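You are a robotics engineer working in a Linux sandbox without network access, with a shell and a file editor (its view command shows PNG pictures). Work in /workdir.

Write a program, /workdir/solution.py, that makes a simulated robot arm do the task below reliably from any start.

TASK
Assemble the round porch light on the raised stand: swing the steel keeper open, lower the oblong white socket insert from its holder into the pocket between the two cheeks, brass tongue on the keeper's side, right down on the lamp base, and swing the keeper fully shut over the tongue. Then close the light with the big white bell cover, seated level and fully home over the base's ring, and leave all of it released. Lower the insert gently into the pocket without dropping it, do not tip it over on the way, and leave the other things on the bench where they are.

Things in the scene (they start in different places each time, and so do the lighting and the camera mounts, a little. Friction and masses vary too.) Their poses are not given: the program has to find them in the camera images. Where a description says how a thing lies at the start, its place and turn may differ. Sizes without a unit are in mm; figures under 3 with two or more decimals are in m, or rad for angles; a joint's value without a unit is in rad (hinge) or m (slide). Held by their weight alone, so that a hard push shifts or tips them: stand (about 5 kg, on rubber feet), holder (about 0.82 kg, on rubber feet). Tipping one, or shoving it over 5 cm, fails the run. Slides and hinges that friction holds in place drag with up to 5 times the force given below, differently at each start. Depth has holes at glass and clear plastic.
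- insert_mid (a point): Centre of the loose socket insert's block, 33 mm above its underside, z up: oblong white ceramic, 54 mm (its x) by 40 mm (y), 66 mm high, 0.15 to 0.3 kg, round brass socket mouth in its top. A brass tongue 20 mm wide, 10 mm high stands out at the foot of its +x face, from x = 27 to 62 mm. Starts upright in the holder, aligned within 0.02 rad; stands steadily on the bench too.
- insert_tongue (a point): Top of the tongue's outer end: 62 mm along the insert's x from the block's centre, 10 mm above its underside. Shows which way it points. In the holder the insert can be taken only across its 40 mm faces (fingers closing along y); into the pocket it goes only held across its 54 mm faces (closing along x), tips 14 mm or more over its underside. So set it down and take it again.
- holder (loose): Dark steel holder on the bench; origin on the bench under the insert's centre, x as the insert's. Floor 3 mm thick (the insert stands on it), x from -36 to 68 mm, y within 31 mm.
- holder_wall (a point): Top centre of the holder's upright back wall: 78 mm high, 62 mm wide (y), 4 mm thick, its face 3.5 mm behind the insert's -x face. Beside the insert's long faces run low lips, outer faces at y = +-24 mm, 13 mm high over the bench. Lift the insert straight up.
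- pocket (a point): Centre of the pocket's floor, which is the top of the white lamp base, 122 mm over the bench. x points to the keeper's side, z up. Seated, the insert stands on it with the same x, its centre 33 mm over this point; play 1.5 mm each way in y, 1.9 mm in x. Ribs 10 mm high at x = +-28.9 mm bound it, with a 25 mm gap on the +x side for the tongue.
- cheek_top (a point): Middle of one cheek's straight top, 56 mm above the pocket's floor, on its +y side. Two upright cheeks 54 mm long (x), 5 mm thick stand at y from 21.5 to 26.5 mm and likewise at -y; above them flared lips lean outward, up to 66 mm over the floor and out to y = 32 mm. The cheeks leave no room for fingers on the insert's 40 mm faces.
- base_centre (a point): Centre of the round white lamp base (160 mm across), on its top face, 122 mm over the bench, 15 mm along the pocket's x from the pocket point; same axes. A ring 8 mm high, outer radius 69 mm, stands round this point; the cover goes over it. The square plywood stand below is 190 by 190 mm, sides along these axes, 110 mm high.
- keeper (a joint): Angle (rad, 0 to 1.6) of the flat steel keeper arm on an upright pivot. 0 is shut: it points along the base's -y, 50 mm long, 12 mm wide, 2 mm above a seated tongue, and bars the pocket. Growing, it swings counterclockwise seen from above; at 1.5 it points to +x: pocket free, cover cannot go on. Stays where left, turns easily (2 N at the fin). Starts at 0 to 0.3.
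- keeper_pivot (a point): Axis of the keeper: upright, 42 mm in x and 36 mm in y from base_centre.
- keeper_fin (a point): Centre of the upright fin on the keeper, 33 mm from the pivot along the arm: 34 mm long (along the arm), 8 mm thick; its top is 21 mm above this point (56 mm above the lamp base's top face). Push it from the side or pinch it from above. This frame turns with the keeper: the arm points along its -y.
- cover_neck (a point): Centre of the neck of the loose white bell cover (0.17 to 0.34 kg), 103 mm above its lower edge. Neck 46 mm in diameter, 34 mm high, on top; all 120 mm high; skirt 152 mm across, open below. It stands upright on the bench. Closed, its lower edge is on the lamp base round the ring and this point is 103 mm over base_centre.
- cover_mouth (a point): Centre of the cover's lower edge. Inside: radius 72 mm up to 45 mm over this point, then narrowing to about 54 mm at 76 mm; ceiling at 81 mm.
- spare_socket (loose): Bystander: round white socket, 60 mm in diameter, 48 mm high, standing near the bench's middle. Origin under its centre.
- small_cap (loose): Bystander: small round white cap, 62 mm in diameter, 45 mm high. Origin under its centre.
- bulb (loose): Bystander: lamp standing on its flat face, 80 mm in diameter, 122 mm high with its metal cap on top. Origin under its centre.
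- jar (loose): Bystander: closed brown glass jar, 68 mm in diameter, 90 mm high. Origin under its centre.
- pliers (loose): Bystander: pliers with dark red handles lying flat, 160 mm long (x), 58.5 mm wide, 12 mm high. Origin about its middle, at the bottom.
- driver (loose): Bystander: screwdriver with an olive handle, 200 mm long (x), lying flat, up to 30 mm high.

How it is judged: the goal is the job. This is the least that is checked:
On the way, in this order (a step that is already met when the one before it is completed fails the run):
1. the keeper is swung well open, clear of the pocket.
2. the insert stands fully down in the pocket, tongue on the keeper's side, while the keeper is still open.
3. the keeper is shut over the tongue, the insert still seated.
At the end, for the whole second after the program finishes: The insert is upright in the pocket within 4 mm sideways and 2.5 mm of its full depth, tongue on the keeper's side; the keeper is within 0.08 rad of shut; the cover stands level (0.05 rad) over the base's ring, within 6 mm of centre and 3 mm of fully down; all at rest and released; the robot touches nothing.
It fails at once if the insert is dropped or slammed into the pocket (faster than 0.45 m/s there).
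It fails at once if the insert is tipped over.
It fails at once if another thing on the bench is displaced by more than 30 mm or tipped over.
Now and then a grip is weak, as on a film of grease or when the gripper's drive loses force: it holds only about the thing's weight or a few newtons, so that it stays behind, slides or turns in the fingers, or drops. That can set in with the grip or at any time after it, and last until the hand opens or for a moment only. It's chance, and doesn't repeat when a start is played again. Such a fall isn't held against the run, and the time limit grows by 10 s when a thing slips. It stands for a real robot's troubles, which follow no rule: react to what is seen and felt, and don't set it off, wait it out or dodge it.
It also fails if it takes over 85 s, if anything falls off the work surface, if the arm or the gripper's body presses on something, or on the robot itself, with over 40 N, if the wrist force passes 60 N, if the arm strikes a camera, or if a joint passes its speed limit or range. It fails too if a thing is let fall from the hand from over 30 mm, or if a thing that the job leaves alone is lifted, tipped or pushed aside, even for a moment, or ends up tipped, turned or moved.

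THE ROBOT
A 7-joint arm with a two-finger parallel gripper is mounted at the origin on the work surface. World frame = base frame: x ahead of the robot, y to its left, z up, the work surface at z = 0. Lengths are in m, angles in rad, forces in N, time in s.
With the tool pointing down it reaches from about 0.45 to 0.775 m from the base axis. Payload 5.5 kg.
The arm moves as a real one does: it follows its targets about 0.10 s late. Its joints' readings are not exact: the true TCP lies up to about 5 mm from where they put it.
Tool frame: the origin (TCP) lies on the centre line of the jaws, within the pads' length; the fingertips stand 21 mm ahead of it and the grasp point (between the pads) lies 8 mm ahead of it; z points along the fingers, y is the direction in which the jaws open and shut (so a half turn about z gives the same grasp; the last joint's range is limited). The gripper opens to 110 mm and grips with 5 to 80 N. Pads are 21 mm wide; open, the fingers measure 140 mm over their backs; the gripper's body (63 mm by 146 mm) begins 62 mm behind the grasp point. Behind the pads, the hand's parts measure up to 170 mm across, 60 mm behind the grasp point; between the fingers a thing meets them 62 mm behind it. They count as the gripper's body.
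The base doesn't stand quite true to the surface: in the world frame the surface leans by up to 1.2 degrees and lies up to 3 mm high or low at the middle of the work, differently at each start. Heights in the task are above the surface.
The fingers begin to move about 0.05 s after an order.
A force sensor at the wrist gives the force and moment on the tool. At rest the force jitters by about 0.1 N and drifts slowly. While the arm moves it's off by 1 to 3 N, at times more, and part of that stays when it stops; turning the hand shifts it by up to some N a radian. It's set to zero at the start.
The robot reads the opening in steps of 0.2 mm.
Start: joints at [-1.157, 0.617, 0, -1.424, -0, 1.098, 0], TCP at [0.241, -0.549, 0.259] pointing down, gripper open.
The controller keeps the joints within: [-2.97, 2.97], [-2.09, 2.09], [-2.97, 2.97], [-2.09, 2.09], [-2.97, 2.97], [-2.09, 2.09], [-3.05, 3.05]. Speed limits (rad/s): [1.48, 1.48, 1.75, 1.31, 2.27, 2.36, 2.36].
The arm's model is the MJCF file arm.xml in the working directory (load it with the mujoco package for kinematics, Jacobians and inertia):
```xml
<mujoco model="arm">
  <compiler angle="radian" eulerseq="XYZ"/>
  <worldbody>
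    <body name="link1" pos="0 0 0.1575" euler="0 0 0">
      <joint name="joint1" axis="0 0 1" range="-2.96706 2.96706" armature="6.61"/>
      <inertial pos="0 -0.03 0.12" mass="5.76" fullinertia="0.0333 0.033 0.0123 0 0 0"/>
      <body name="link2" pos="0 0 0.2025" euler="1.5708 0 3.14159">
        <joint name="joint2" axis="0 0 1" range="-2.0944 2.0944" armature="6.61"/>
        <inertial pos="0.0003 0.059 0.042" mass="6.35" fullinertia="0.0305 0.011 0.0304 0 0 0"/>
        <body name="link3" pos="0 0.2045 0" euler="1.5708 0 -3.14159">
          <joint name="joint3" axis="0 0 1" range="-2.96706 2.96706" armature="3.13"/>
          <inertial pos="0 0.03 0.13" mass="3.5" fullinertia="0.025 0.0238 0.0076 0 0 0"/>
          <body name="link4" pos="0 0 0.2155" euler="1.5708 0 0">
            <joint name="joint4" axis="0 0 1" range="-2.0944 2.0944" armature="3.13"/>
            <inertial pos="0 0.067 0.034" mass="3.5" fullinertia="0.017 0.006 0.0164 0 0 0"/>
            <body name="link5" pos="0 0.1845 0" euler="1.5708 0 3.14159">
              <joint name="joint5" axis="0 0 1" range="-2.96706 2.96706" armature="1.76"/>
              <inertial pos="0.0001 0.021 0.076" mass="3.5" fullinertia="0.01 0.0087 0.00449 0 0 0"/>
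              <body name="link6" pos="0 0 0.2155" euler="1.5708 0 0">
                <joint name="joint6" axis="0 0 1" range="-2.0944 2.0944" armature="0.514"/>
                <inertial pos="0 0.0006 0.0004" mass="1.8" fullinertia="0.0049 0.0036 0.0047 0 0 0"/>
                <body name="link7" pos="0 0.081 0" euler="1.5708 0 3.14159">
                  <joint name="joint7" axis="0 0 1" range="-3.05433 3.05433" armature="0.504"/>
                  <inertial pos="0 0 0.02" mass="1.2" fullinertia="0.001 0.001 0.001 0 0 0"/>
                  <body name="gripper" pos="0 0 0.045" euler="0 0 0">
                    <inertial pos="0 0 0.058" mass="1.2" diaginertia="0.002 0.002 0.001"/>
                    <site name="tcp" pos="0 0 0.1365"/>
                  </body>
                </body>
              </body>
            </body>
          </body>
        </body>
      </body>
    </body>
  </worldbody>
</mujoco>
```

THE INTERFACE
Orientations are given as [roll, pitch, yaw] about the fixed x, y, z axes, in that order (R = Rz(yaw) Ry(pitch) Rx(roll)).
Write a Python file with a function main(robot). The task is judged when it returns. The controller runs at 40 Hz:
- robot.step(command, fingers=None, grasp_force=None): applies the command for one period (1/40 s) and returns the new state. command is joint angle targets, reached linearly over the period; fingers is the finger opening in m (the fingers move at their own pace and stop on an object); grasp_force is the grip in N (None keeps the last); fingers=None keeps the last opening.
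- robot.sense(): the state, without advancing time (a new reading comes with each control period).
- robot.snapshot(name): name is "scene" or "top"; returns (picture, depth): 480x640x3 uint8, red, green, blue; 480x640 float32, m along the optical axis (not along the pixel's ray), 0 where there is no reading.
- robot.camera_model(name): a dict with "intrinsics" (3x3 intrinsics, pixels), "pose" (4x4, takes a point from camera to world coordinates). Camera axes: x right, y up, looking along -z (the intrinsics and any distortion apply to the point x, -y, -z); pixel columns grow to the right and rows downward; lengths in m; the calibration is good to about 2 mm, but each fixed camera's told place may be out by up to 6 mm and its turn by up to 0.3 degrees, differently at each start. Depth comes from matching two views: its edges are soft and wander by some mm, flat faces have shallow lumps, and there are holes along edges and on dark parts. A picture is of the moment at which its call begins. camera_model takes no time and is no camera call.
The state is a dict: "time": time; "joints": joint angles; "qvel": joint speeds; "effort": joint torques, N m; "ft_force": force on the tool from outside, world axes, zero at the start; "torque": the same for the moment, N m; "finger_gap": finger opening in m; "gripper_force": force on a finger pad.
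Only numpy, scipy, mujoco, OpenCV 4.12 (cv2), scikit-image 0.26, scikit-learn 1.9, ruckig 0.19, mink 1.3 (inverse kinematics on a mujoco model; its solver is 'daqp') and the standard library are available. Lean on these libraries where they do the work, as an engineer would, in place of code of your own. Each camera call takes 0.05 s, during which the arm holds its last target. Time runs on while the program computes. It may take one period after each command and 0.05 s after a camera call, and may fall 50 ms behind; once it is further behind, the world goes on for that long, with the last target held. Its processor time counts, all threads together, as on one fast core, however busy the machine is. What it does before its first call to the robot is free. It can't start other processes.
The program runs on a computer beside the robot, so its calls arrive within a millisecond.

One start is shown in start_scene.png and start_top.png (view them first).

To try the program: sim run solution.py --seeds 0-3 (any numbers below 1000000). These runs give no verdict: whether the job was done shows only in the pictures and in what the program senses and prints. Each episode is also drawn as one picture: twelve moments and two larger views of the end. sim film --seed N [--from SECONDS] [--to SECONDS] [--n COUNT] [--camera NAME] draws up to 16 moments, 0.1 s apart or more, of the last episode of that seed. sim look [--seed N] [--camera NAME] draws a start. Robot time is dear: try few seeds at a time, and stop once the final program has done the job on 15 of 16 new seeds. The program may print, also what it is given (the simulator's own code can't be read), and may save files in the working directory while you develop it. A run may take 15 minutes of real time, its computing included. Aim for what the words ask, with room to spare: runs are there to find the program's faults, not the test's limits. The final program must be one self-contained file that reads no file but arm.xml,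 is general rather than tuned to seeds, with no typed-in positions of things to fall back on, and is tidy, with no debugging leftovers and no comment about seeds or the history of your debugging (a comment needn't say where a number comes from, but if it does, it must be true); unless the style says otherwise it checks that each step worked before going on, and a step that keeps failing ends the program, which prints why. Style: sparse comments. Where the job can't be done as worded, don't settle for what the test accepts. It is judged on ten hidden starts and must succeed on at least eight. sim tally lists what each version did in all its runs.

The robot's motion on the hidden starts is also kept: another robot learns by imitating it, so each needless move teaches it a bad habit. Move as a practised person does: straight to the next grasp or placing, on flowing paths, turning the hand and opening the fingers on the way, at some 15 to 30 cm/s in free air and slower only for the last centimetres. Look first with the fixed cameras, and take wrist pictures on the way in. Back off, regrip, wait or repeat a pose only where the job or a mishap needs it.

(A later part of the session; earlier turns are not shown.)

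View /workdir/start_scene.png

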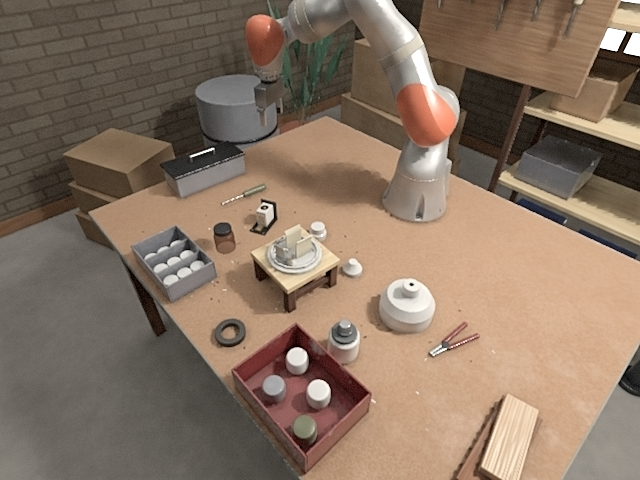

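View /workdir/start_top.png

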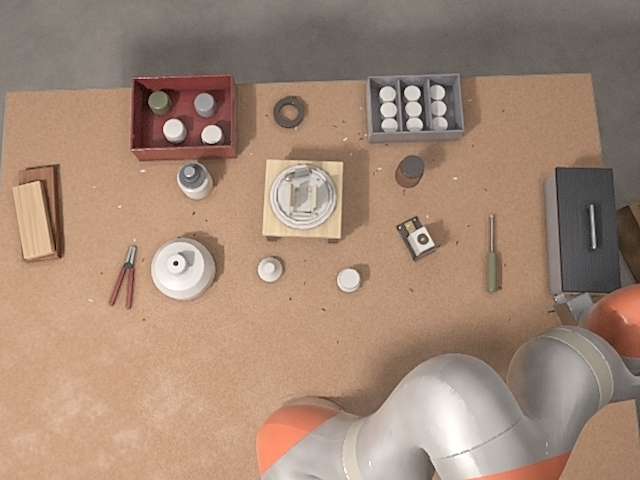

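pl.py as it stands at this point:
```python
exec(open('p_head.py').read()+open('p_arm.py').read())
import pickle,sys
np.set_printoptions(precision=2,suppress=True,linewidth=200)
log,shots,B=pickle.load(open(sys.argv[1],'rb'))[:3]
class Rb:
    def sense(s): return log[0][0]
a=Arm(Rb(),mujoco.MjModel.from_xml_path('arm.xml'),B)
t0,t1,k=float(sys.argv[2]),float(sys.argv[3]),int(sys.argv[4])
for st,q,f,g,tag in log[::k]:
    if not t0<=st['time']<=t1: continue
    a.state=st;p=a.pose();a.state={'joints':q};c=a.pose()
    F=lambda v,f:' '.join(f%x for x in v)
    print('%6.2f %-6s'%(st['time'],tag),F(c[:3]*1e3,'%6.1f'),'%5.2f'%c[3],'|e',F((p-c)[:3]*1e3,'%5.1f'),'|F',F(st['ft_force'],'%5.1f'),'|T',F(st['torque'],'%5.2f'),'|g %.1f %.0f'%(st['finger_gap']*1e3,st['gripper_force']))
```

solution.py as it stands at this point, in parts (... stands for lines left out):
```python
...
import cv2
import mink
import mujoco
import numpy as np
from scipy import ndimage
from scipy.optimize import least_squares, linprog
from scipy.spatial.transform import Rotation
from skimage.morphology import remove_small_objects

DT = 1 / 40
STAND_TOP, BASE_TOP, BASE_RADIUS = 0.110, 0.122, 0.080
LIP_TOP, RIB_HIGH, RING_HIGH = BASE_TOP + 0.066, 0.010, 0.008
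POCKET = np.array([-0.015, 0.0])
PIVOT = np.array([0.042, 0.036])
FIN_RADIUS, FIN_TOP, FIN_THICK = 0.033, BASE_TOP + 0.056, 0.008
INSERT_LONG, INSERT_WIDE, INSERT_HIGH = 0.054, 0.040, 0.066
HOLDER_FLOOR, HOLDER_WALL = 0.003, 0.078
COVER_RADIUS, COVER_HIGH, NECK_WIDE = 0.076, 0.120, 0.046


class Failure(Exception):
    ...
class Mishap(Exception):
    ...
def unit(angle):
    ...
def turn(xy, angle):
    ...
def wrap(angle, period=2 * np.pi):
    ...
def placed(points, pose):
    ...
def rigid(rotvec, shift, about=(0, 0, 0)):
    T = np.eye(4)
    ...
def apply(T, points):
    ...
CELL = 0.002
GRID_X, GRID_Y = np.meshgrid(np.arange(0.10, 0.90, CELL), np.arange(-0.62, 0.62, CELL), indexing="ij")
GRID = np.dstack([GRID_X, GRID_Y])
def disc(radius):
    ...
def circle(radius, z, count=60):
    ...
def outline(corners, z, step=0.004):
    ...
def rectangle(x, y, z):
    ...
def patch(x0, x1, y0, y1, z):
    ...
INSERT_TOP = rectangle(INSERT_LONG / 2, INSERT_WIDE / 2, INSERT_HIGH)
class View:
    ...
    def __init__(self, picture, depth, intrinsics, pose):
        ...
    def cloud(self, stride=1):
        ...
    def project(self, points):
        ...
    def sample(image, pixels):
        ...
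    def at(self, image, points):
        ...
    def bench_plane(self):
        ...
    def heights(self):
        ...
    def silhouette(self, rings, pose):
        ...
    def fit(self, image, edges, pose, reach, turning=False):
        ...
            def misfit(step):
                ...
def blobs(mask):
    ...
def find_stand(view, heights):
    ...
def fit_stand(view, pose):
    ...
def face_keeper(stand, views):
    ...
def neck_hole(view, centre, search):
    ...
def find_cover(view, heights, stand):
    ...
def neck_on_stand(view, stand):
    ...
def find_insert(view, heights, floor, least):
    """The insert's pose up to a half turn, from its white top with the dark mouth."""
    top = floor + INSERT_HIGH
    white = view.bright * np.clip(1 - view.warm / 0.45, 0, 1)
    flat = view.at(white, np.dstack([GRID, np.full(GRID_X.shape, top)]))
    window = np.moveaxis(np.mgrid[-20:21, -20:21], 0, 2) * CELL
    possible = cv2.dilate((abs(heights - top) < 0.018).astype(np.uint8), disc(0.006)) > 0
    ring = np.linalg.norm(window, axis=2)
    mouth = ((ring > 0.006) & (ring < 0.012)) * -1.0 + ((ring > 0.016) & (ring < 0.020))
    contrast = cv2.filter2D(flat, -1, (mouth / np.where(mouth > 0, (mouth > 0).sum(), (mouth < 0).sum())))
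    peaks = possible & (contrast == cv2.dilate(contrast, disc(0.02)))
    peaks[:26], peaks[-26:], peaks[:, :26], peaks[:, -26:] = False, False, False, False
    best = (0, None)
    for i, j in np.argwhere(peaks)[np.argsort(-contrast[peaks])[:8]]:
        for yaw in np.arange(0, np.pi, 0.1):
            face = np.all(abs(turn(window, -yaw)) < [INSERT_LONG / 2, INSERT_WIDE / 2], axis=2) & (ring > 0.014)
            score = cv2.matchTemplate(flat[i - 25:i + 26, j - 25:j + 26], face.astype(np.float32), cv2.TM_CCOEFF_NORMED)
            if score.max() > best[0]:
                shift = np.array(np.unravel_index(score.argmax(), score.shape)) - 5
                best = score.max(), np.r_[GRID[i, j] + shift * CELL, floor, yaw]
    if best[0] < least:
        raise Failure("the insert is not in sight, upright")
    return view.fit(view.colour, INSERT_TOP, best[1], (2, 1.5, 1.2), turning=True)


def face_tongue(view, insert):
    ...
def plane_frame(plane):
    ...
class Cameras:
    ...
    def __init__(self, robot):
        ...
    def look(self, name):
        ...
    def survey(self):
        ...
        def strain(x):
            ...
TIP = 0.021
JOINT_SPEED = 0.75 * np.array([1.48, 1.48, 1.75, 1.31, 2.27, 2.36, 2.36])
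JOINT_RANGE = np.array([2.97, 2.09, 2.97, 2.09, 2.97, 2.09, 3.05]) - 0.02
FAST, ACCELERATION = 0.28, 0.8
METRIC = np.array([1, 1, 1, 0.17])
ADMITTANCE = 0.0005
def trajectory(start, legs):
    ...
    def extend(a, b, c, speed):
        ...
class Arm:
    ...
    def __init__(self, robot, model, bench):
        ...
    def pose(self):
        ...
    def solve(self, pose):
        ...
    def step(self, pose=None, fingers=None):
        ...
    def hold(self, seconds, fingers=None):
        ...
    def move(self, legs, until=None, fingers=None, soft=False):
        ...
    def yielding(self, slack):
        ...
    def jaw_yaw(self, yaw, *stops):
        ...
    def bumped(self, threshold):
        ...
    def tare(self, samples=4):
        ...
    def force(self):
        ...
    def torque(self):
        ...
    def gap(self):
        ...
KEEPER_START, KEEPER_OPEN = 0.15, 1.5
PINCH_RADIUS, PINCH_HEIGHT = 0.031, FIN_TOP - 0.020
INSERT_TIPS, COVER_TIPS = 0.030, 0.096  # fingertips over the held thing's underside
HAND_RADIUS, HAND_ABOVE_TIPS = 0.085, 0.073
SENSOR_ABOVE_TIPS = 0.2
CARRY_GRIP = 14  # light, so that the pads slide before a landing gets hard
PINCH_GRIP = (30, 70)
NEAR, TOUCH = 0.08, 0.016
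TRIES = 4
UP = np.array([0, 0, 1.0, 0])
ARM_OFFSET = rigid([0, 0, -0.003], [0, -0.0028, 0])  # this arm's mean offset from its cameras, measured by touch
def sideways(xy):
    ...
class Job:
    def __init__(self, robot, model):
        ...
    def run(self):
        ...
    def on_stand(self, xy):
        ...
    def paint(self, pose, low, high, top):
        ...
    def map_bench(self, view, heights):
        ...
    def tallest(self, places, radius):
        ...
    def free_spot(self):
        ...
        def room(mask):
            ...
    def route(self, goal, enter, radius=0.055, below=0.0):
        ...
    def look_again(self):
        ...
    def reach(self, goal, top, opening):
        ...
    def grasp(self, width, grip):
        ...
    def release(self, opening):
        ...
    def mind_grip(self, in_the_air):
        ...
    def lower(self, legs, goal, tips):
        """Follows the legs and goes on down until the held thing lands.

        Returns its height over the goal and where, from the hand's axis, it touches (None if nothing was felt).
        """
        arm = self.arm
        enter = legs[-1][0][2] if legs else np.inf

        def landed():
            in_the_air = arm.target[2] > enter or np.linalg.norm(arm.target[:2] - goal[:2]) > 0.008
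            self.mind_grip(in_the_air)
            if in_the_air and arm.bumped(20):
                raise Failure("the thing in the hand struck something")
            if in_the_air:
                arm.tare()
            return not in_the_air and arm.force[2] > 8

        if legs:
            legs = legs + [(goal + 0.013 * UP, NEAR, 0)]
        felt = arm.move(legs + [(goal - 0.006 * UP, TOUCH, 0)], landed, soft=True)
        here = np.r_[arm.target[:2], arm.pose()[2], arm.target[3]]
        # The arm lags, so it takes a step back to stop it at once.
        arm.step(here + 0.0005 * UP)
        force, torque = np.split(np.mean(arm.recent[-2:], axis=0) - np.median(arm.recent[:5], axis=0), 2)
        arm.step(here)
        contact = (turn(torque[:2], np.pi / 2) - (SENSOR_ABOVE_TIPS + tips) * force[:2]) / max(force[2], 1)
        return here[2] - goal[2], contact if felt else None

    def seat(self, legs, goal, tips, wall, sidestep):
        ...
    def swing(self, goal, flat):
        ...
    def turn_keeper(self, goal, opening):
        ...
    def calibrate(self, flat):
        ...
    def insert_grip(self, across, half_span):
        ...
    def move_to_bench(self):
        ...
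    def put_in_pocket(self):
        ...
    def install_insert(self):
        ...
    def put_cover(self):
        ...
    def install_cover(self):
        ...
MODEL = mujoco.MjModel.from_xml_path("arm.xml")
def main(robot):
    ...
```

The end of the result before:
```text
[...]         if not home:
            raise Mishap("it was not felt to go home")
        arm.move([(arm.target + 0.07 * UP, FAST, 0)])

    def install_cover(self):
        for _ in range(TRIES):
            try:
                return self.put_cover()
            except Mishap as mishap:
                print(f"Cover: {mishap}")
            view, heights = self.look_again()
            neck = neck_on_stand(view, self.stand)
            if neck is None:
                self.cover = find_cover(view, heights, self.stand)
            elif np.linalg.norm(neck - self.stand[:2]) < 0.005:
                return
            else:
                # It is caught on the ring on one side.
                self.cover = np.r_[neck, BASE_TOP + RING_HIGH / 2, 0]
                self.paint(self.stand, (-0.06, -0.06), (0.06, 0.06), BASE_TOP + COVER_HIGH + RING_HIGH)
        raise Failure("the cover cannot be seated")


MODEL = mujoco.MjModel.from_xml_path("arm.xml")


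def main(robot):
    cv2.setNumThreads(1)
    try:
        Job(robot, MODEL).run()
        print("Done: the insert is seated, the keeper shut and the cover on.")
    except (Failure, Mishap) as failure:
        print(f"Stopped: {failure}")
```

```bash
cd /workdir; python pl.py logs/67426.pkl 28.3 29.2 3;python pl.py logs/67426.pkl 31.7 33.1 1
```

```text
 28.36 grasp   493.2  339.1   96.0  0.22 |e   0.0  -0.0   0.0 |F  -0.2   0.1   0.1 |T  0.00  0.01 -0.00 |g 61.2 0
 28.43 grasp   493.2  339.1   96.0  0.22 |e  -0.0   0.0  -0.0 |F  -0.3   0.1   0.1 |T -0.00  0.00 -0.00 |g 52.4 0
 28.51 grasp   493.4  339.2   96.0  0.22 |e  -0.1  -0.0   0.0 |F   0.2   0.8  -0.1 |T  0.02  0.24 -0.01 |g 45.9 6
 28.58 grasp   493.4  339.2   96.0  0.22 |e  -0.1  -0.1  -0.0 |F  -1.3  -0.3   1.2 |T -0.08  0.24 -0.01 |g 45.7 14
 28.66 lower   493.4  339.2   96.5  0.22 |e  -0.1  -0.0  -0.5 |F  -1.3  -0.3   0.8 |T -0.08  0.24 -0.00 |g 45.7 14
 28.73 lower   493.4  339.2  100.2  0.22 |e  -0.1  -0.1  -3.6 |F  -0.1   0.3  -4.3 |T  0.01  0.00 -0.00 |g 45.7 14
 28.81 lower   493.4  339.2  108.4  0.22 |e  -0.2  -0.1  -8.6 |F  -0.0  -0.1  -4.6 |T  0.01  0.01 -0.00 |g 45.7 14
 28.88 lower   493.4  339.2  121.2  0.22 |e  -0.3  -0.1 -13.9 |F  -0.4  -0.4  -4.8 |T  0.01  0.00 -0.00 |g 45.7 14
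 28.96 lower   493.4  339.2  138.4  0.22 |e  -0.2  -0.2 -19.3 |F  -0.5  -0.1  -4.7 |T  0.01  0.00 -0.00 |g 45.7 14
 29.03 lower   493.4  339.2  159.0  0.22 |e  -0.2  -0.1 -23.6 |F  -0.6   0.3  -3.9 |T  0.01  0.01  0.00 |g 45.7 14
 29.11 lower   494.0  337.6  179.1  0.22 |e  -0.6   1.4 -24.1 |F  -0.2   1.1  -3.6 |T  0.05  0.03  0.00 |g 45.7 14
 29.18 lower   496.5  331.0  195.5  0.22 |e  -2.4   6.6 -20.8 |F  -0.2   1.6  -1.3 |T  0.18  0.07 -0.00 |g 45.7 14
 31.71 lower   609.9   32.1  229.5  0.22 |e  -0.1  -0.0   3.3 |F   0.4   0.3  -3.8 |T  0.00  0.02 -0.01 |g 45.7 14
 31.73 lower   609.9   32.1  229.1  0.22 |e  -0.2  -0.0   2.5 |F   0.0   0.2  -3.9 |T  0.01  0.02  0.00 |g 45.7 14
 31.76 lower   609.9   32.1  228.7  0.22 |e  -0.2  -0.0   2.0 |F   0.0  -0.0  -3.6 |T  0.00  0.02  0.00 |g 45.7 14
 31.78 lower   609.9   32.1  228.3  0.22 |e  -0.2  -0.0   1.7 |F   0.1   0.1  -3.7 |T  0.00  0.02 -0.00 |g 45.7 14
 31.81 lower   609.9   32.1  227.9  0.22 |e  -0.2  -0.0   1.5 |F  -0.2   0.4  -3.5 |T  0.00  0.02 -0.00 |g 45.7 14
 31.83 lower   609.9   32.1  227.5  0.22 |e  -0.1  -0.0   1.4 |F   0.2   0.5  -3.1 |T  0.00  0.02 -0.01 |g 45.7 14
 31.86 lower   609.9   32.1  227.1  0.22 |e  -0.1  -0.0   1.4 |F  -0.1   0.2  -3.1 |T  0.01  0.01 -0.00 |g 45.7 14
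 31.88 lower   609.9   32.1  226.7  0.22 |e  -0.1  -0.0   1.3 |F  -0.0   0.1  -2.9 |T  0.01  0.01 -0.00 |g 45.7 14
 31.91 lower   609.9   32.1  226.3  0.22 |e  -0.1  -0.0   1.3 |F  -0.2  -0.0  -3.0 |T -0.00  0.01 -0.00 |g 45.7 14
 31.93 lower   609.9   32.1  225.9  0.22 |e  -0.1  -0.0   1.3 |F   0.1   0.1  -2.9 |T  0.01  0.01 -0.00 |g 45.7 14
 31.96 lower   609.9   32.1  225.5  0.22 |e  -0.1  -0.0   1.3 |F   0.2   0.1  -2.4 |T  0.01  0.02  0.00 |g 45.7 14
 31.98 lower   609.9   32.1  225.1  0.22 |e  -0.1  -0.0   1.3 |F   0.2   0.0  -2.0 |T -0.04  0.01  0.01 |g 45.7 14
 32.01 lower   609.9   32.1  224.7  0.22 |e  -0.1  -0.0   1.3 |F   0.2  -0.0  -2.4 |T -0.01  0.03  0.00 |g 45.7 14
 32.03 lower   609.9   32.1  224.3  0.22 |e  -0.1  -0.0   1.3 |F  -0.1   0.2  -2.5 |T  0.02  0.03 -0.01 |g 45.7 14
 32.06 lower   609.9   32.1  223.9  0.22 |e  -0.1  -0.0   1.3 |F   0.0   0.2  -2.9 |T  0.04  0.01  0.00 |g 45.7 14
 32.08 lower   609.9   32.1  223.5  0.22 |e  -0.1   0.0   1.3 |F  -0.1   0.0  -2.8 |T -0.01  0.01 -0.00 |g 45.7 14
 32.11 lower   609.9   32.1  223.1  0.22 |e  -0.1  -0.0   1.3 |F  -0.2  -0.0  -2.7 |T  0.01  0.02 -0.01 |g 45.7 14
 32.13 lower   609.9   32.1  222.7  0.22 |e  -0.1  -0.0   1.3 |F  -0.1  -0.2  -3.0 |T  0.00  0.02 -0.00 |g 45.7 14
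 32.16 lower   609.9   32.1  222.3  0.22 |e  -0.1  -0.0   1.3 |F  -0.0   0.1  -2.7 |T  0.01  0.02 -0.01 |g 45.7 14
 32.18 lower   609.9   32.1  221.9  0.22 |e  -0.1  -0.0   1.3 |F  -0.2  -0.3  -2.3 |T  0.01  0.02  0.00 |g 45.7 14
 32.21 lower   609.9   32.1  221.5  0.22 |e  -0.1  -0.0   1.3 |F  -0.2  -0.1  -2.6 |T  0.01  0.02 -0.01 |g 45.7 14
 32.23 lower   609.9   32.1  221.1  0.22 |e  -0.1  -0.0   1.3 |F  -0.0   0.0  -2.7 |T  0.00  0.02  0.00 |g 45.7 14
 32.26 lower   609.9   32.1  220.7  0.22 |e  -0.1  -0.0   1.3 |F   0.1  -0.3  -2.8 |T  0.01  0.02 -0.00 |g 45.7 14
 32.28 lower   609.9   32.1  220.3  0.22 |e  -0.1  -0.0   1.3 |F   0.1  -0.1  -3.0 |T  0.01  0.01  0.00 |g 45.7 14
 32.31 lower   609.9   32.1  219.9  0.22 |e  -0.1  -0.0   1.3 |F   0.2   0.0  -2.6 |T  0.01  0.03 -0.00 |g 45.7 14
 32.33 lower   609.9   32.1  219.5  0.22 |e  -0.1   0.0   1.3 |F  -0.1   0.2  -2.7 |T  0.02  0.02 -0.01 |g 45.7 14
 32.36 lower   609.9   32.1  219.1  0.22 |e  -0.1   0.0   1.3 |F  -0.1   0.3  -2.7 |T  0.03  0.02 -0.00 |g 45.7 14
 32.38 lower   609.9   32.1  218.7  0.22 |e  -0.1   0.0   1.3 |F  -0.6   1.9   0.9 |T  0.32  0.18  0.01 |g 45.7 14
 32.41 lower   609.9   32.1  218.3  0.22 |e  -0.1   0.1   1.4 |F  -1.1   2.5   1.6 |T  0.41  0.24  0.01 |g 45.7 14
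 32.43 lower   609.9   32.1  217.9  0.22 |e  -0.0   0.1   1.4 |F  -1.6   2.7   1.7 |T  0.43  0.28  0.01 |g 45.7 14
 32.46 lower   609.9   32.1  217.5  0.22 |e  -0.0   0.2   1.5 |F  -1.4   2.5   1.8 |T  0.42  0.29  0.00 |g 45.7 14
 32.48 lower   609.9   32.1  217.1  0.22 |e  -0.0   0.2   1.5 |F  -1.4   2.6   1.7 |T  0.41  0.30  0.00 |g 45.7 14
 32.51 lower   609.9   32.1  216.7  0.22 |e  -0.0   0.2   1.5 |F  -1.5   2.6   1.7 |T  0.41  0.32  0.00 |g 45.7 14
 32.53 lower   609.9   32.1  216.3  0.22 |e  -0.0   0.1   1.5 |F  -1.4   0.2   3.1 |T  0.04  0.29 -0.00 |g 45.7 14
 32.56 lower   609.9   32.1  215.9  0.22 |e  -0.0   0.1   1.5 |F  -1.4   0.1   3.1 |T  0.01  0.31 -0.00 |g 45.7 14
 32.58 lower   609.9   32.1  215.5  0.22 |e  -0.0   0.0   1.5 |F  -1.5   0.2   3.4 |T -0.01  0.30 -0.00 |g 45.7 14
 32.61 lower   609.9   32.1  215.1  0.22 |e  -0.0   0.0   1.5 |F  -1.0  -0.1   3.2 |T -0.04  0.29 -0.00 |g 45.7 14
 32.63 lower   609.9   32.1  214.7  0.22 |e  -0.0   0.0   1.5 |F  -1.4  -0.2   3.0 |T -0.04  0.29 -0.01 |g 45.7 14
 32.66 lower   609.9   32.1  214.3  0.22 |e  -0.0  -0.0   1.5 |F  -1.3  -0.1   3.3 |T -0.05  0.28  0.00 |g 45.7 14
 32.68 lower   609.9   32.1  213.9  0.22 |e  -0.0  -0.0   1.5 |F  -1.3  -0.0   3.3 |T -0.05  0.29  0.00 |g 45.7 14
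 32.71 lower   609.9   32.1  213.5  0.22 |e  -0.0  -0.0   1.5 |F  -1.2  -0.3   3.2 |T -0.06  0.28 -0.00 |g 45.7 14
 32.73 lower   609.9   32.1  213.2  0.22 |e   0.0  -0.0   1.5 |F  -3.4   0.1  16.3 |T -0.09  0.67 -0.00 |g 45.7 14
 32.76 lower   609.9   32.1  215.2  0.22 |e   0.1  -0.0  -0.7 |F  -6.3  -0.2  26.8 |T -0.14  1.34 -0.01 |g 45.7 14
 32.78 lower   609.9   32.1  214.7  0.22 |e   0.1  -0.0  -0.1 |F  -5.0  -0.1  17.2 |T -0.11  1.10 -0.01 |g 45.7 14
 32.81 releas  609.9   32.1  214.7  0.22 |e   0.0  -0.0   0.1 |F  -3.3  -0.3   7.1 |T -0.08  0.73 -0.01 |g 45.7 14
 32.83 releas  609.9   32.1  214.7  0.22 |e   0.0  -0.0   0.1 |F  -2.4   0.1   5.1 |T -0.07  0.57 -0.01 |g 45.7 14
 32.86 releas  609.9   32.1  214.7  0.22 |e   0.0  -0.0   0.1 |F  -0.6  -0.1  -0.3 |T  0.00  0.05  0.00 |g 48.8 0
 32.88 releas  609.9   32.1  214.7  0.22 |e   0.0  -0.0   0.0 |F  -0.0  -0.1  -0.0 |T  0.00  0.01  0.00 |g 54.7 0
 32.91 releas  609.9   32.1  214.7  0.22 |e   0.0  -0.0   0.0 |F   0.0   0.0  -0.2 |T  0.00  0.01 -0.01 |g 61.6 0
 32.93 releas  609.9   32.1  214.7  0.22 |e   0.0   0.0   0.0 |F   0.0  -0.2  -0.2 |T  0.01  0.01 -0.01 |g 65.9 0
 32.96 releas  609.9   32.1  214.7  0.22 |e  -0.0   0.0   0.0 |F  -0.1   0.1  -0.1 |T  0.00  0.01  0.01 |g 68.3 0
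 32.98 put_co  609.9   32.1  215.2  0.22 |e   0.0  -0.0  -0.5 |F   0.0   0.1  -0.4 |T  0.00  0.01 -0.00 |g 70.0 0
 33.01 put_co  609.9   32.1  215.9  0.22 |e  -0.0   0.0  -1.2 |F   0.1   0.1  -0.8 |T  0.01  0.01  0.00 |g 70.7 0
 33.03 put_co  609.9   32.1  217.1  0.22 |e  -0.0   0.0  -2.2 |F   0.3   0.2  -1.3 |T -0.00  0.00  0.00 |g 71.2 0
 33.06 put_co  609.9   32.1  218.9  0.22 |e  -0.1   0.0  -3.5 |F   0.2   0.4  -1.3 |T  0.00  0.01 -0.01 |g 71.6 0
 33.08 put_co  609.9   32.1  221.1  0.22 |e  -0.1   0.0  -5.1 |F   0.1   0.5  -1.5 |T  0.01  0.01 -0.00 |g 71.6 0
```

```bash
cd /workdir; sed -i 's/(goal - 0.006 \* UP, TOUCH, 0)/(goal - 0.0045 * UP, TOUCH, 0)/' p_job.py
sed -i 's/^FIN_RADIUS, FIN_TOP, FIN_THICK = 0.033, /FIN_TOP, FIN_THICK = /' p_head.py
python - <<'E'
s=open('p_vis.py').read()
s=s.replace('''            score = cv2.matchTemplate(flat[i - 25:i + 26, j - 25:j + 26], face.astype(np.float32), cv2.TM_CCOEFF_NORMED)''','''            score = cv2.matchTemplate(around, face.astype(np.float32), cv2.TM_CCOEFF_NORMED)''').replace('''        for yaw in np.arange(0, np.pi, 0.1):''','''        around = flat[i - 25:i + 26, j - 25:j + 26]
        for yaw in np.arange(0, np.pi, 0.1):''')
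open('p_vis.py','w').write(s)
E
sh mk.sh; awk 'length>120' solution.py; grep -n -i -e dbg -e seed solution.py; sed -n 232,500p solution.py; sim run solution.py --seeds 200-207
```

```text
    for reach in ((6, 3), (2,)):
        pose = view.fit(view.warm, view.silhouette([(COVER_RADIUS, 0), (COVER_RADIUS, 0.045)], pose), pose, reach)
    hole, contrast = neck_hole(view, np.r_[pose[:2], COVER_HIGH], 0.008)
    if cost.min() > 0.025 ** 2 * (radius < 0.088).sum() or contrast < 0.2:
        raise Failure("the cover is not in sight, upright on the bench")
    return np.r_[(pose[:2] + hole) / 2, 0, 0]


def neck_on_stand(view, stand):
    """Where the cover's neck is if the cover is on the stand, else None."""
    centre = np.r_[stand[:2], BASE_TOP + COVER_HIGH]
    points = view.cloud(2) - centre
    if np.sum((np.linalg.norm(points[:, :2], axis=1) < 0.06) & (abs(points[:, 2]) < 0.03)) < 25:
        return None
    hole, contrast = neck_hole(view, centre, 0.03)
    if contrast < 0.3:
        raise Failure("the cover lies askew on the stand")
    return hole


def find_insert(view, heights, floor, least):
    """The insert's pose up to a half turn, from its white top with the dark mouth."""
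    top = floor + INSERT_HIGH
    white = view.bright * np.clip(1 - view.warm / 0.45, 0, 1)
    flat = view.at(white, np.dstack([GRID, np.full(GRID_X.shape, top)]))
    window = np.moveaxis(np.mgrid[-20:21, -20:21], 0, 2) * CELL
    possible = cv2.dilate((abs(heights - top) < 0.018).astype(np.uint8), disc(0.006)) > 0
    ring = np.linalg.norm(window, axis=2)
    mouth = ((ring > 0.006) & (ring < 0.012)) * -1.0 + ((ring > 0.016) & (ring < 0.020))
    contrast = cv2.filter2D(flat, -1, (mouth / np.where(mouth > 0, (mouth > 0).sum(), (mouth < 0).sum())))
    peaks = possible & (contrast == cv2.dilate(contrast, disc(0.02)))
    peaks[:26], peaks[-26:], peaks[:, :26], peaks[:, -26:] = False, False, False, False
    best = (0, None)
    for i, j in np.argwhere(peaks)[np.argsort(-contrast[peaks])[:8]]:
        around = flat[i - 25:i + 26, j - 25:j + 26]
        for yaw in np.arange(0, np.pi, 0.1):
            face = np.all(abs(turn(window, -yaw)) < [INSERT_LONG / 2, INSERT_WIDE / 2], axis=2) & (ring > 0.014)
            score = cv2.matchTemplate(around, face.astype(np.float32), cv2.TM_CCOEFF_NORMED)
            if score.max() > best[0]:
                shift = np.array(np.unravel_index(score.argmax(), score.shape)) - 5
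                best = score.max(), np.r_[GRID[i, j] + shift * CELL, floor, yaw]
    if best[0] < least:
        raise Failure("the insert is not in sight, upright")
    return view.fit(view.colour, INSERT_TOP, best[1], (2, 1.5, 1.2), turning=True)


def face_tongue(view, insert):
    """The half turn at which the holder's steel floor shows on both sides of the tongue, refined on the tongue."""
    steel = np.vstack([patch(0.045, 0.064, 0.014, 0.028, 0), patch(0.045, 0.064, -0.028, -0.014, 0)])
    turns = [insert, insert + [0, 0, 0, np.pi]]
    redness = [np.mean(view.at(view.colour, placed(steel, pose)) @ [1, 0, -1]) for pose in turns]
    tongue = outline([(0.04, 0.01), (0.062, 0.01), (0.062, -0.01), (0.04, -0.01)], 0.01)
    edges = [np.vstack(part) for part in zip(INSERT_TOP, tongue)]
    return view.fit(view.colour, edges, turns[np.argmin(redness)], (2, 1.5, 1.2), turning=True)


def plane_frame(plane):
    normal = np.array([-plane[0], -plane[1], 1]) / np.linalg.norm([plane[0], plane[1], 1])
    return rigid(np.cross([0, 0, 1], normal), [0, 0, plane[2]])


class Cameras:
    """Both cameras, brought to agree on the bench and the stand."""

    def __init__(self, robot):
        self.robot = robot
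        self.models = {name: robot.camera_model(name) for name in ("top", "scene")}
        self.poses = {name: model["pose"] for name, model in self.models.items()}

    def look(self, name):
        return View(*self.robot.snapshot(name), self.models[name]["intrinsics"], self.poses[name])

    def survey(self):
        """Returns the bench frame in the world, the top view, its height map and the stand's pose."""
        top, scene = views = self.look("top"), self.look("scene")
        frames = [plane_frame(view.bench_plane()) for view in views]
        for view, frame in zip(views, frames):
            view.pose = np.linalg.inv(frame) @ view.pose
        stand = find_stand(top, top.heights())
        seen = fit_stand(scene, stand)
        scene.pose = rigid([0, 0, 0], np.r_[stand[:2] - seen[:2], 0]) @ scene.pose
        stand = face_keeper(stand, views)

        def strain(x):
            """How far each camera would be from its told pose if the bench frame were moved by x."""
            bench = rigid(x[:3], x[3:], stand[:3]) @ frames[0]
            terms = [(apply(bench, np.array([0.55, 0, 0]))[2:]) / 0.002]
            for view, model, trust in zip(views, self.models.values(), (1, 0.75)):
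                true, told = bench @ view.pose, model["pose"]
                terms += [trust * (true[:3, 3] - told[:3, 3]) / 0.003,
                          trust * Rotation.from_matrix(true[:3, :3] @ told[:3, :3].T).as_rotvec() / 0.0022]
            return np.concatenate(terms)

        x = least_squares(strain, np.zeros(6), method="lm").x
        self.poses = {"top": top.pose, "scene": scene.pose}
        return rigid(x[:3], x[3:], stand[:3]) @ frames[0], top, top.heights(), stand


# ---------------------------------------------------------------- motion

TIP = 0.021
JOINT_SPEED = 0.75 * np.array([1.48, 1.48, 1.75, 1.31, 2.27, 2.36, 2.36])
JOINT_RANGE = np.array([2.97, 2.09, 2.97, 2.09, 2.97, 2.09, 3.05]) - 0.02
FAST, ACCELERATION = 0.28, 0.8
METRIC = np.array([1, 1, 1, 0.17])
ADMITTANCE = 0.0005


def trajectory(start, legs):
    """Poses, one per period, along legs of (pose, speed, corner radius); starts and ends at rest."""
    corners = [np.array(start) * METRIC] + [np.array(leg[0]) * METRIC for leg in legs]
    path, limit = [corners[0]], [0.0]

    def extend(a, b, c, speed):
        count = 2 + int((np.linalg.norm(b - a) + np.linalg.norm(c - b)) / 0.001)
        t = np.linspace(0, 1, count)[1:, None]
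        path.extend((1 - t) ** 2 * a + 2 * t * (1 - t) * b + t ** 2 * c)
        limit.extend([speed] * len(t))

    for k, (_, speed, radius) in enumerate(legs, 1):
        here, corner, onward = path[-1], corners[k], corners[min(k + 1, len(legs))]
        back, ahead = np.linalg.norm(here - corner), np.linalg.norm(onward - corner)
        radius = min(radius, back, ahead * (0.5 if k + 1 < len(legs) and legs[k][2] else 1))
        entry = corner + (here - corner) * radius / max(back, 1e-9)
        extend(here, (here + entry) / 2, entry, speed)
        if radius > 0:
            extend(entry, corner, corner + (onward - corner) * radius / ahead, speed)
    path, limit = np.array(path), np.array(limit)
    keep = np.r_[True, np.linalg.norm(np.diff(path, axis=0), axis=1) > 1e-7]
    path, limit = path[keep], limit[keep]
    if len(path) < 3:
        return corners[-1][None] / METRIC
    ds = np.linalg.norm(np.diff(path, axis=0), axis=1)
    bend = np.linalg.norm(np.diff(np.diff(path, axis=0) / ds[:, None], axis=0), axis=1) / np.maximum(ds[1:], 5e-4)
    limit[1:-1] = np.minimum(limit[1:-1], np.sqrt(1.5 * ACCELERATION / (bend + 1e-9)))
    limit[-1] = 0
    reach = 2 * ACCELERATION * np.r_[0, np.cumsum(ds)]
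    square = np.minimum(np.minimum.accumulate(limit ** 2 - reach) + reach,
                        np.minimum.accumulate((limit ** 2 + reach)[::-1])[::-1] - reach)
    speed = np.sqrt(np.maximum(square, 0))
    times = np.r_[0, np.cumsum(2 * ds / (speed[1:] + speed[:-1]))]
    ticks = np.arange(0, times[-1] + 3 * DT, DT)
    poses = np.column_stack([np.interp(ticks, times, column) for column in path.T]) / METRIC
    return ndimage.uniform_filter1d(poses, 3, axis=0, mode="nearest")


class Arm:
    """Moves the hand, pointing down. Its pose is that of the fingertips; its yaw is the jaws' direction."""

    def __init__(self, robot, model, bench):
        self.robot, self.bench = robot, bench
        self.state = robot.sense()
        self.q = np.array(self.state["joints"])
        self.plan, self.real = mink.Configuration(model, self.q), mink.Configuration(model, self.q)
        self.reach = mink.FrameTask("tcp", "site", position_cost=1.0, orientation_cost=0.5)
        self.elbow = mink.PostureTask(model, cost=[0, 0, 0.1, 0, 0, 0, 0])
        self.elbow.set_target(np.zeros(7))
        self.target = self.pose()
        self.wrist_zero = self.q[6] - self.q[0] + self.target[3]
        self.grip = None
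        self.zero = np.zeros(6)
        self.recent = [np.zeros(6)] * 10

    def pose(self):
        self.real.update(np.array(self.state["joints"]))
        T = np.linalg.solve(self.bench, self.real.get_transform_frame_to_world("tcp", "site").as_matrix())
        return np.r_[T[:3, 3] + TIP * T[:3, 2], np.arctan2(T[1, 1], T[0, 1])]

    def solve(self, pose):
        c, s = unit(pose[3])
        T = np.array([[-s, c, 0, pose[0]], [c, s, 0, pose[1]], [0, 0, -1, pose[2] + TIP], [0, 0, 0, 1]])
        self.reach.set_target(mink.SE3.from_matrix(self.bench @ T))
        for _ in range(2):
            velocity = mink.solve_ik(self.plan, [self.reach, self.elbow], 1.0, "daqp", damping=1e-6, limits=[])
            self.plan.integrate_inplace(velocity, 1.0)
        return np.clip(self.plan.q, -JOINT_RANGE, JOINT_RANGE)

    def step(self, pose=None, fingers=None):
        """One period towards a pose; returns the share of the way that the joints' speed allowed."""
        share = 1.0
        if pose is not None:
            change = self.solve(pose) - self.q
            share = 1 / max(1.0, np.max(abs(change) / (JOINT_SPEED * DT)))
            self.q = self.q + share * change
            self.target = self.target + share * (pose - self.target)
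        self.state = self.robot.step(self.q, fingers=fingers, grasp_force=self.grip)
        self.recent = self.recent[1:] + [np.r_[self.state["ft_force"], self.state["torque"]]]
        return share

    def hold(self, seconds, fingers=None):
        for _ in range(round(seconds / DT)):
            self.step(None, fingers)

    def move(self, legs, until=None, fingers=None, soft=False):
        """Runs along the legs, yielding sideways if soft; stops short and returns True once `until` does."""
        poses = trajectory(self.target, legs)
        index, last, give = 0.0, len(poses) - 1, np.zeros(4)
        while True:
            ahead = min(index + 1, last)
            low = int(ahead)
            pose = poses[low] + (ahead - low) * (poses[min(low + 1, last)] - poses[low])
            if soft:
                give[:2] += self.yielding(2.5)
            index += (ahead - index) * self.step(pose + give, fingers and fingers())
            if until and until():
                return True
            if index >= last:
                return False

    def yielding(self, slack):
        push = self.force[:2]
        return push * max(0, 1 - slack / (np.linalg.norm(push) + 1e-9)) * ADMITTANCE * DT

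    def jaw_yaw(self, yaw, *stops):
        """The nearest half turn of a yaw that the last joint allows at all stops (xy, further turn)."""
        options = self.target[3] + wrap(yaw - self.target[3], np.pi) + np.array([0, -np.pi, np.pi])
        for option in sorted(options, key=lambda o: abs(o - self.target[3])):
            if all(abs(self.wrist_zero + np.arctan2(xy[1], xy[0]) - option - more) < 2.95 for xy, more in stops):
                return option
        raise Failure("the wrist cannot turn that far")

    def bumped(self, threshold):
        """Whether the upward force has just jumped; a jump is free of the sensor's slow errors."""
        return self.recent[-1][2] - np.median([reading[2] for reading in self.recent[:-2]]) > threshold

    def tare(self, samples=4):
        self.zero = np.mean(self.recent[-samples:], axis=0)

    @property
    def force(self):
        return (self.recent[-1] - self.zero)[:3] @ self.bench[:3, :3]

    @property
    def torque(self):
        return (self.recent[-1] - self.zero)[3:] @ self.bench[:3, :3]

    @property
    def gap(self):
        return self.state["finger_gap"]


# ---------------------------------------------------------------- the job

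KEEPER_START, KEEPER_OPEN = 0.15, 1.5
PINCH_RADIUS, PINCH_HEIGHT = 0.031, FIN_TOP - 0.020
INSERT_TIPS, COVER_TIPS = 0.030, 0.096  # fingertips over the held thing's underside
HAND_RADIUS, HAND_ABOVE_TIPS = 0.085, 0.073
SENSOR_ABOVE_TIPS = 0.2
CARRY_GRIP = 14  # light, so that the pads slide before a landing gets hard
PINCH_GRIP = (30, 70)
NEAR, TOUCH = 0.08, 0.016
TRIES = 4
UP = np.array([0, 0, 1.0, 0])
ARM_OFFSET = rigid([0, 0, -0.003], [0, -0.0028, 0])  # this arm's mean offset from its cameras, measured by touch


def sideways(xy):
    return np.r_[xy, 0, 0]


class Job:
    def __init__(self, robot, model):
        self.cameras = Cameras(robot)
        bench, view, heights, self.stand = self.cameras.survey()
        self.cover = find_cover(view, heights, self.stand)
        self.insert = face_tongue(view, find_insert(view, heights, HOLDER_FLOOR, least=0.5))
        self.holder = self.insert.copy()
        self.map_bench(view, heights)
        self.arm = Arm(robot, model, ARM_OFFSET @ bench)
seed 200: ran (33.27 s, 0.47 s of it while the program computed)
  peaks (forces smoothed over 0.04 s; joint_speed as a share of its limit): {'wrist_N': 18.9, 'joint_speed': 0.69}
  printed:
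    Done: the insert is seated, the keeper shut and the cover on.
seed 201: ran (32.76 s, 0.46 s of it while the program computed)
  peaks (forces smoothed over 0.04 s; joint_speed as a share of its limit): {'wrist_N': 21.85, 'joint_speed': 0.7}
  printed:
    Done: the insert is seated, the keeper shut and the cover on.
seed 202: ran (39.98 s, 0.62 s of it while the program computed)
  peaks (forces smoothed over 0.04 s; joint_speed as a share of its limit): {'wrist_N': 17.4, 'joint_speed': 0.7}
  printed:
    Insert: it slipped from the fingers
    Done: the insert is seated, the keeper shut and the cover on.
seed 203: ran (33.6 s, 0.4 s of it while the program computed)
  peaks (forces smoothed over 0.04 s; joint_speed as a share of its limit): {'wrist_N': 23.81, 'joint_speed': 0.7}
  printed:
    Done: the insert is seated, the keeper shut and the cover on.
seed 204: ran (33.72 s, 0.55 s of it while the program computed)
  peaks (forces smoothed over 0.04 s; joint_speed as a share of its limit): {'wrist_N': 21.7, 'joint_speed': 0.7}
  printed:
    Done: the insert is seated, the keeper shut and the cover on.
seed 205: ran (40.36 s, 0.68 s of it while the program computed)
  peaks (forces smoothed over 0.04 s; joint_speed as a share of its limit): {'wrist_N': 17.14, 'joint_speed': 0.73}
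  printed:
    Insert: it slipped from the fingers
    Done: the insert is seated, the keeper shut and the cover on.
seed 206: ran (33.16 s, 0.41 s of it while the program computed)
  peaks (forces smoothed over 0.04 s; joint_speed as a share of its limit): {'wrist_N': 20.87, 'joint_speed': 0.7}
  printed:
    Done: the insert is seated, the keeper shut and the cover on.
seed 207: ran (33.98 s, 0.58 s of it while the program computed)
  peaks (forces smoothed over 0.04 s; joint_speed as a share of its limit): {'wrist_N': 20.34, 'joint_speed': 0.7}
  printed:
    Done: the insert is seated, the keeper shut and the cover on.
seed 200 drawn, picture: /workdir/pics/film_73_200.png
seed 201 drawn, picture: /workdir/pics/film_73_201.png
seed 202 drawn, picture: /workdir/pics/film_73_202.png
seed 203 drawn, picture: /workdir/pics/film_73_203.png
seed 204 drawn, picture: /workdir/pics/film_73_204.png
seed 205 drawn, picture: /workdir/pics/film_73_205.png
seed 206 drawn, picture: /workdir/pics/film_73_206.png
seed 207 drawn, picture: /workdir/pics/film_73_207.png
8 run
```

View /workdir/pics/film_73_202.png

View /workdir/pics/film_73_205.png

```bash
cd /workdir; sim run solution.py --seeds 208-215
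```

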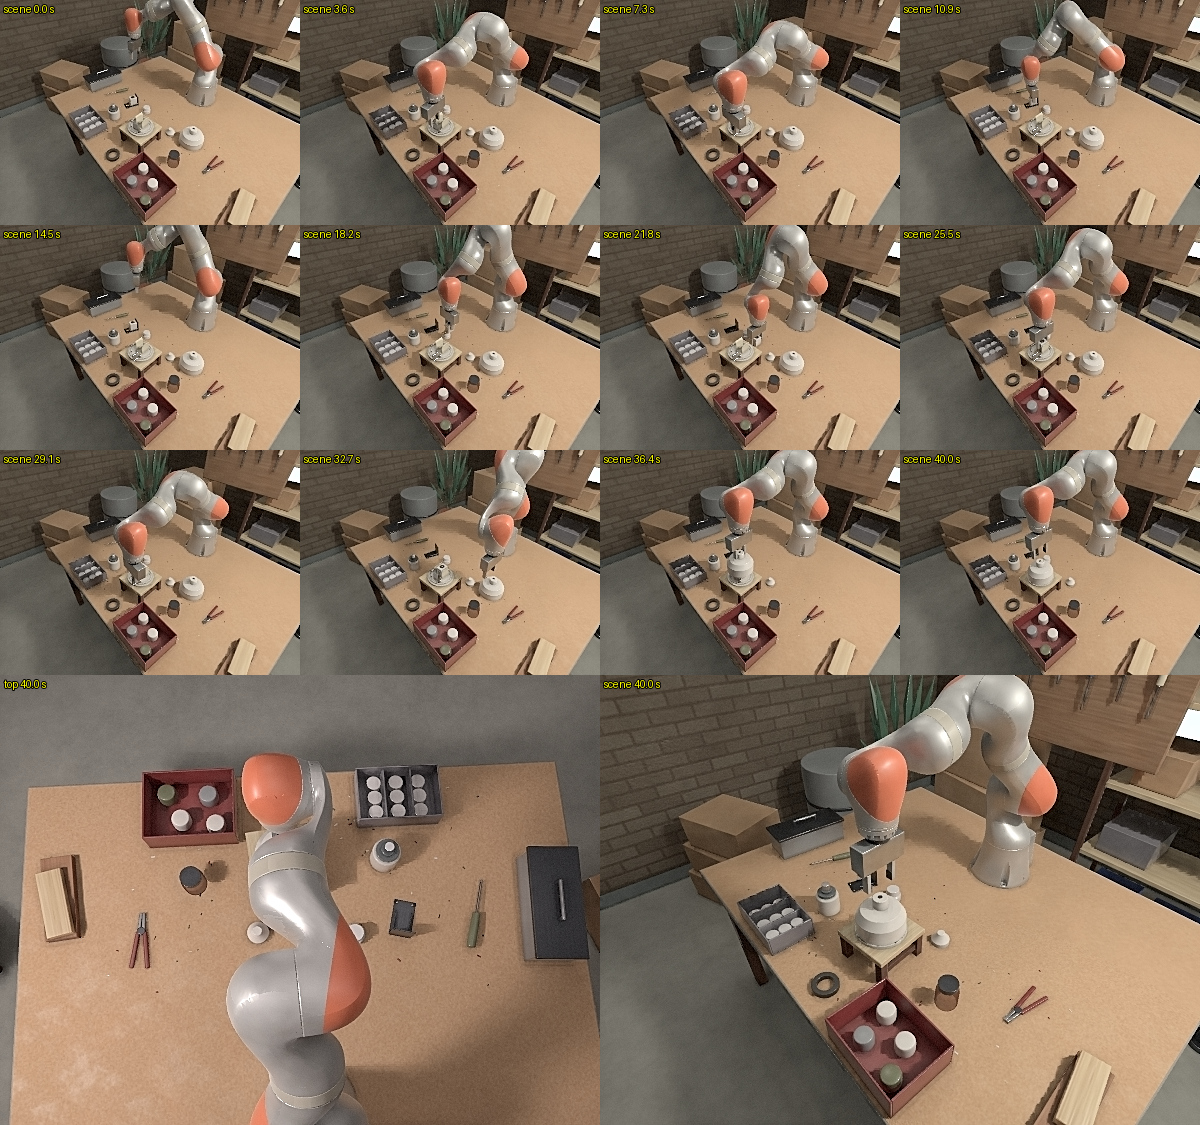

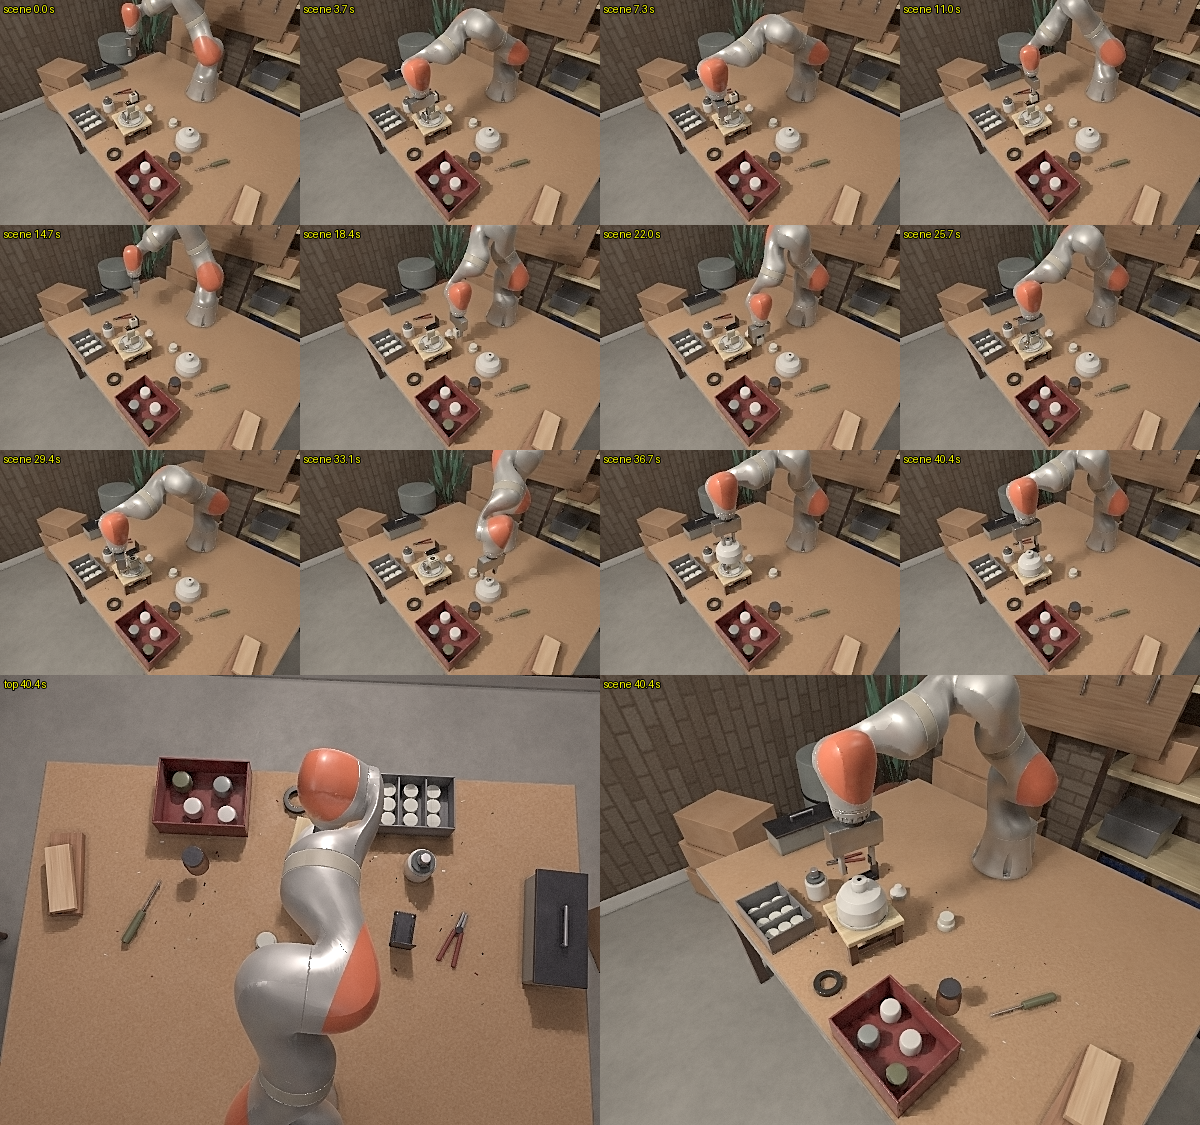

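```text
seed 208: ran (34.34 s, 0.64 s of it while the program computed)
  peaks (forces smoothed over 0.04 s; joint_speed as a share of its limit): {'wrist_N': 17.47, 'joint_speed': 0.72}
  printed:
    Done: the insert is seated, the keeper shut and the cover on.
seed 209: ran (33.41 s, 0.58 s of it while the program computed)
  peaks (forces smoothed over 0.04 s; joint_speed as a share of its limit): {'wrist_N': 20.78, 'joint_speed': 0.7}
  printed:
    Done: the insert is seated, the keeper shut and the cover on.
seed 210: ran (33.06 s, 0.43 s of it while the program computed)
  peaks (forces smoothed over 0.04 s; joint_speed as a share of its limit): {'wrist_N': 18.63, 'joint_speed': 0.7}
  printed:
    Done: the insert is seated, the keeper shut and the cover on.
seed 211: ran (33.38 s, 0.36 s of it while the program computed)
  peaks (forces smoothed over 0.04 s; joint_speed as a share of its limit): {'wrist_N': 21.92, 'joint_speed': 0.7}
  printed:
    Done: the insert is seated, the keeper shut and the cover on.
seed 212: ran (33.61 s, 0.41 s of it while the program computed)
  peaks (forces smoothed over 0.04 s; joint_speed as a share of its limit): {'wrist_N': 20.42, 'joint_speed': 0.7}
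  printed:
    Done: the insert is seated, the keeper shut and the cover on.
seed 213: ran (33.42 s, 0.37 s of it while the program computed)
  peaks (forces smoothed over 0.04 s; joint_speed as a share of its limit): {'wrist_N': 20.61, 'joint_speed': 0.73}
  printed:
    Done: the insert is seated, the keeper shut and the cover on.
seed 214: ran (33.35 s, 0.65 s of it while the program computed)
  peaks (forces smoothed over 0.04 s; joint_speed as a share of its limit): {'wrist_N': 21.72, 'joint_speed': 0.7}
  printed:
    Done: the insert is seated, the keeper shut and the cover on.
seed 215: ran (32.42 s, 0.6 s of it while the program computed)
  peaks (forces smoothed over 0.04 s; joint_speed as a share of its limit): {'wrist_N': 19.71, 'joint_speed': 0.7}
  printed:
    Done: the insert is seated, the keeper shut and the cover on.
seed 208 drawn, picture: /workdir/pics/film_81_208.png
seed 209 drawn, picture: /workdir/pics/film_81_209.png
seed 210 drawn, picture: /workdir/pics/film_81_210.png
seed 211 drawn, picture: /workdir/pics/film_81_211.png
seed 212 drawn, picture: /workdir/pics/film_81_212.png
seed 213 drawn, picture: /workdir/pics/film_81_213.png
seed 214 drawn, picture: /workdir/pics/film_81_214.png
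seed 215 drawn, picture: /workdir/pics/film_81_215.png
8 run
```

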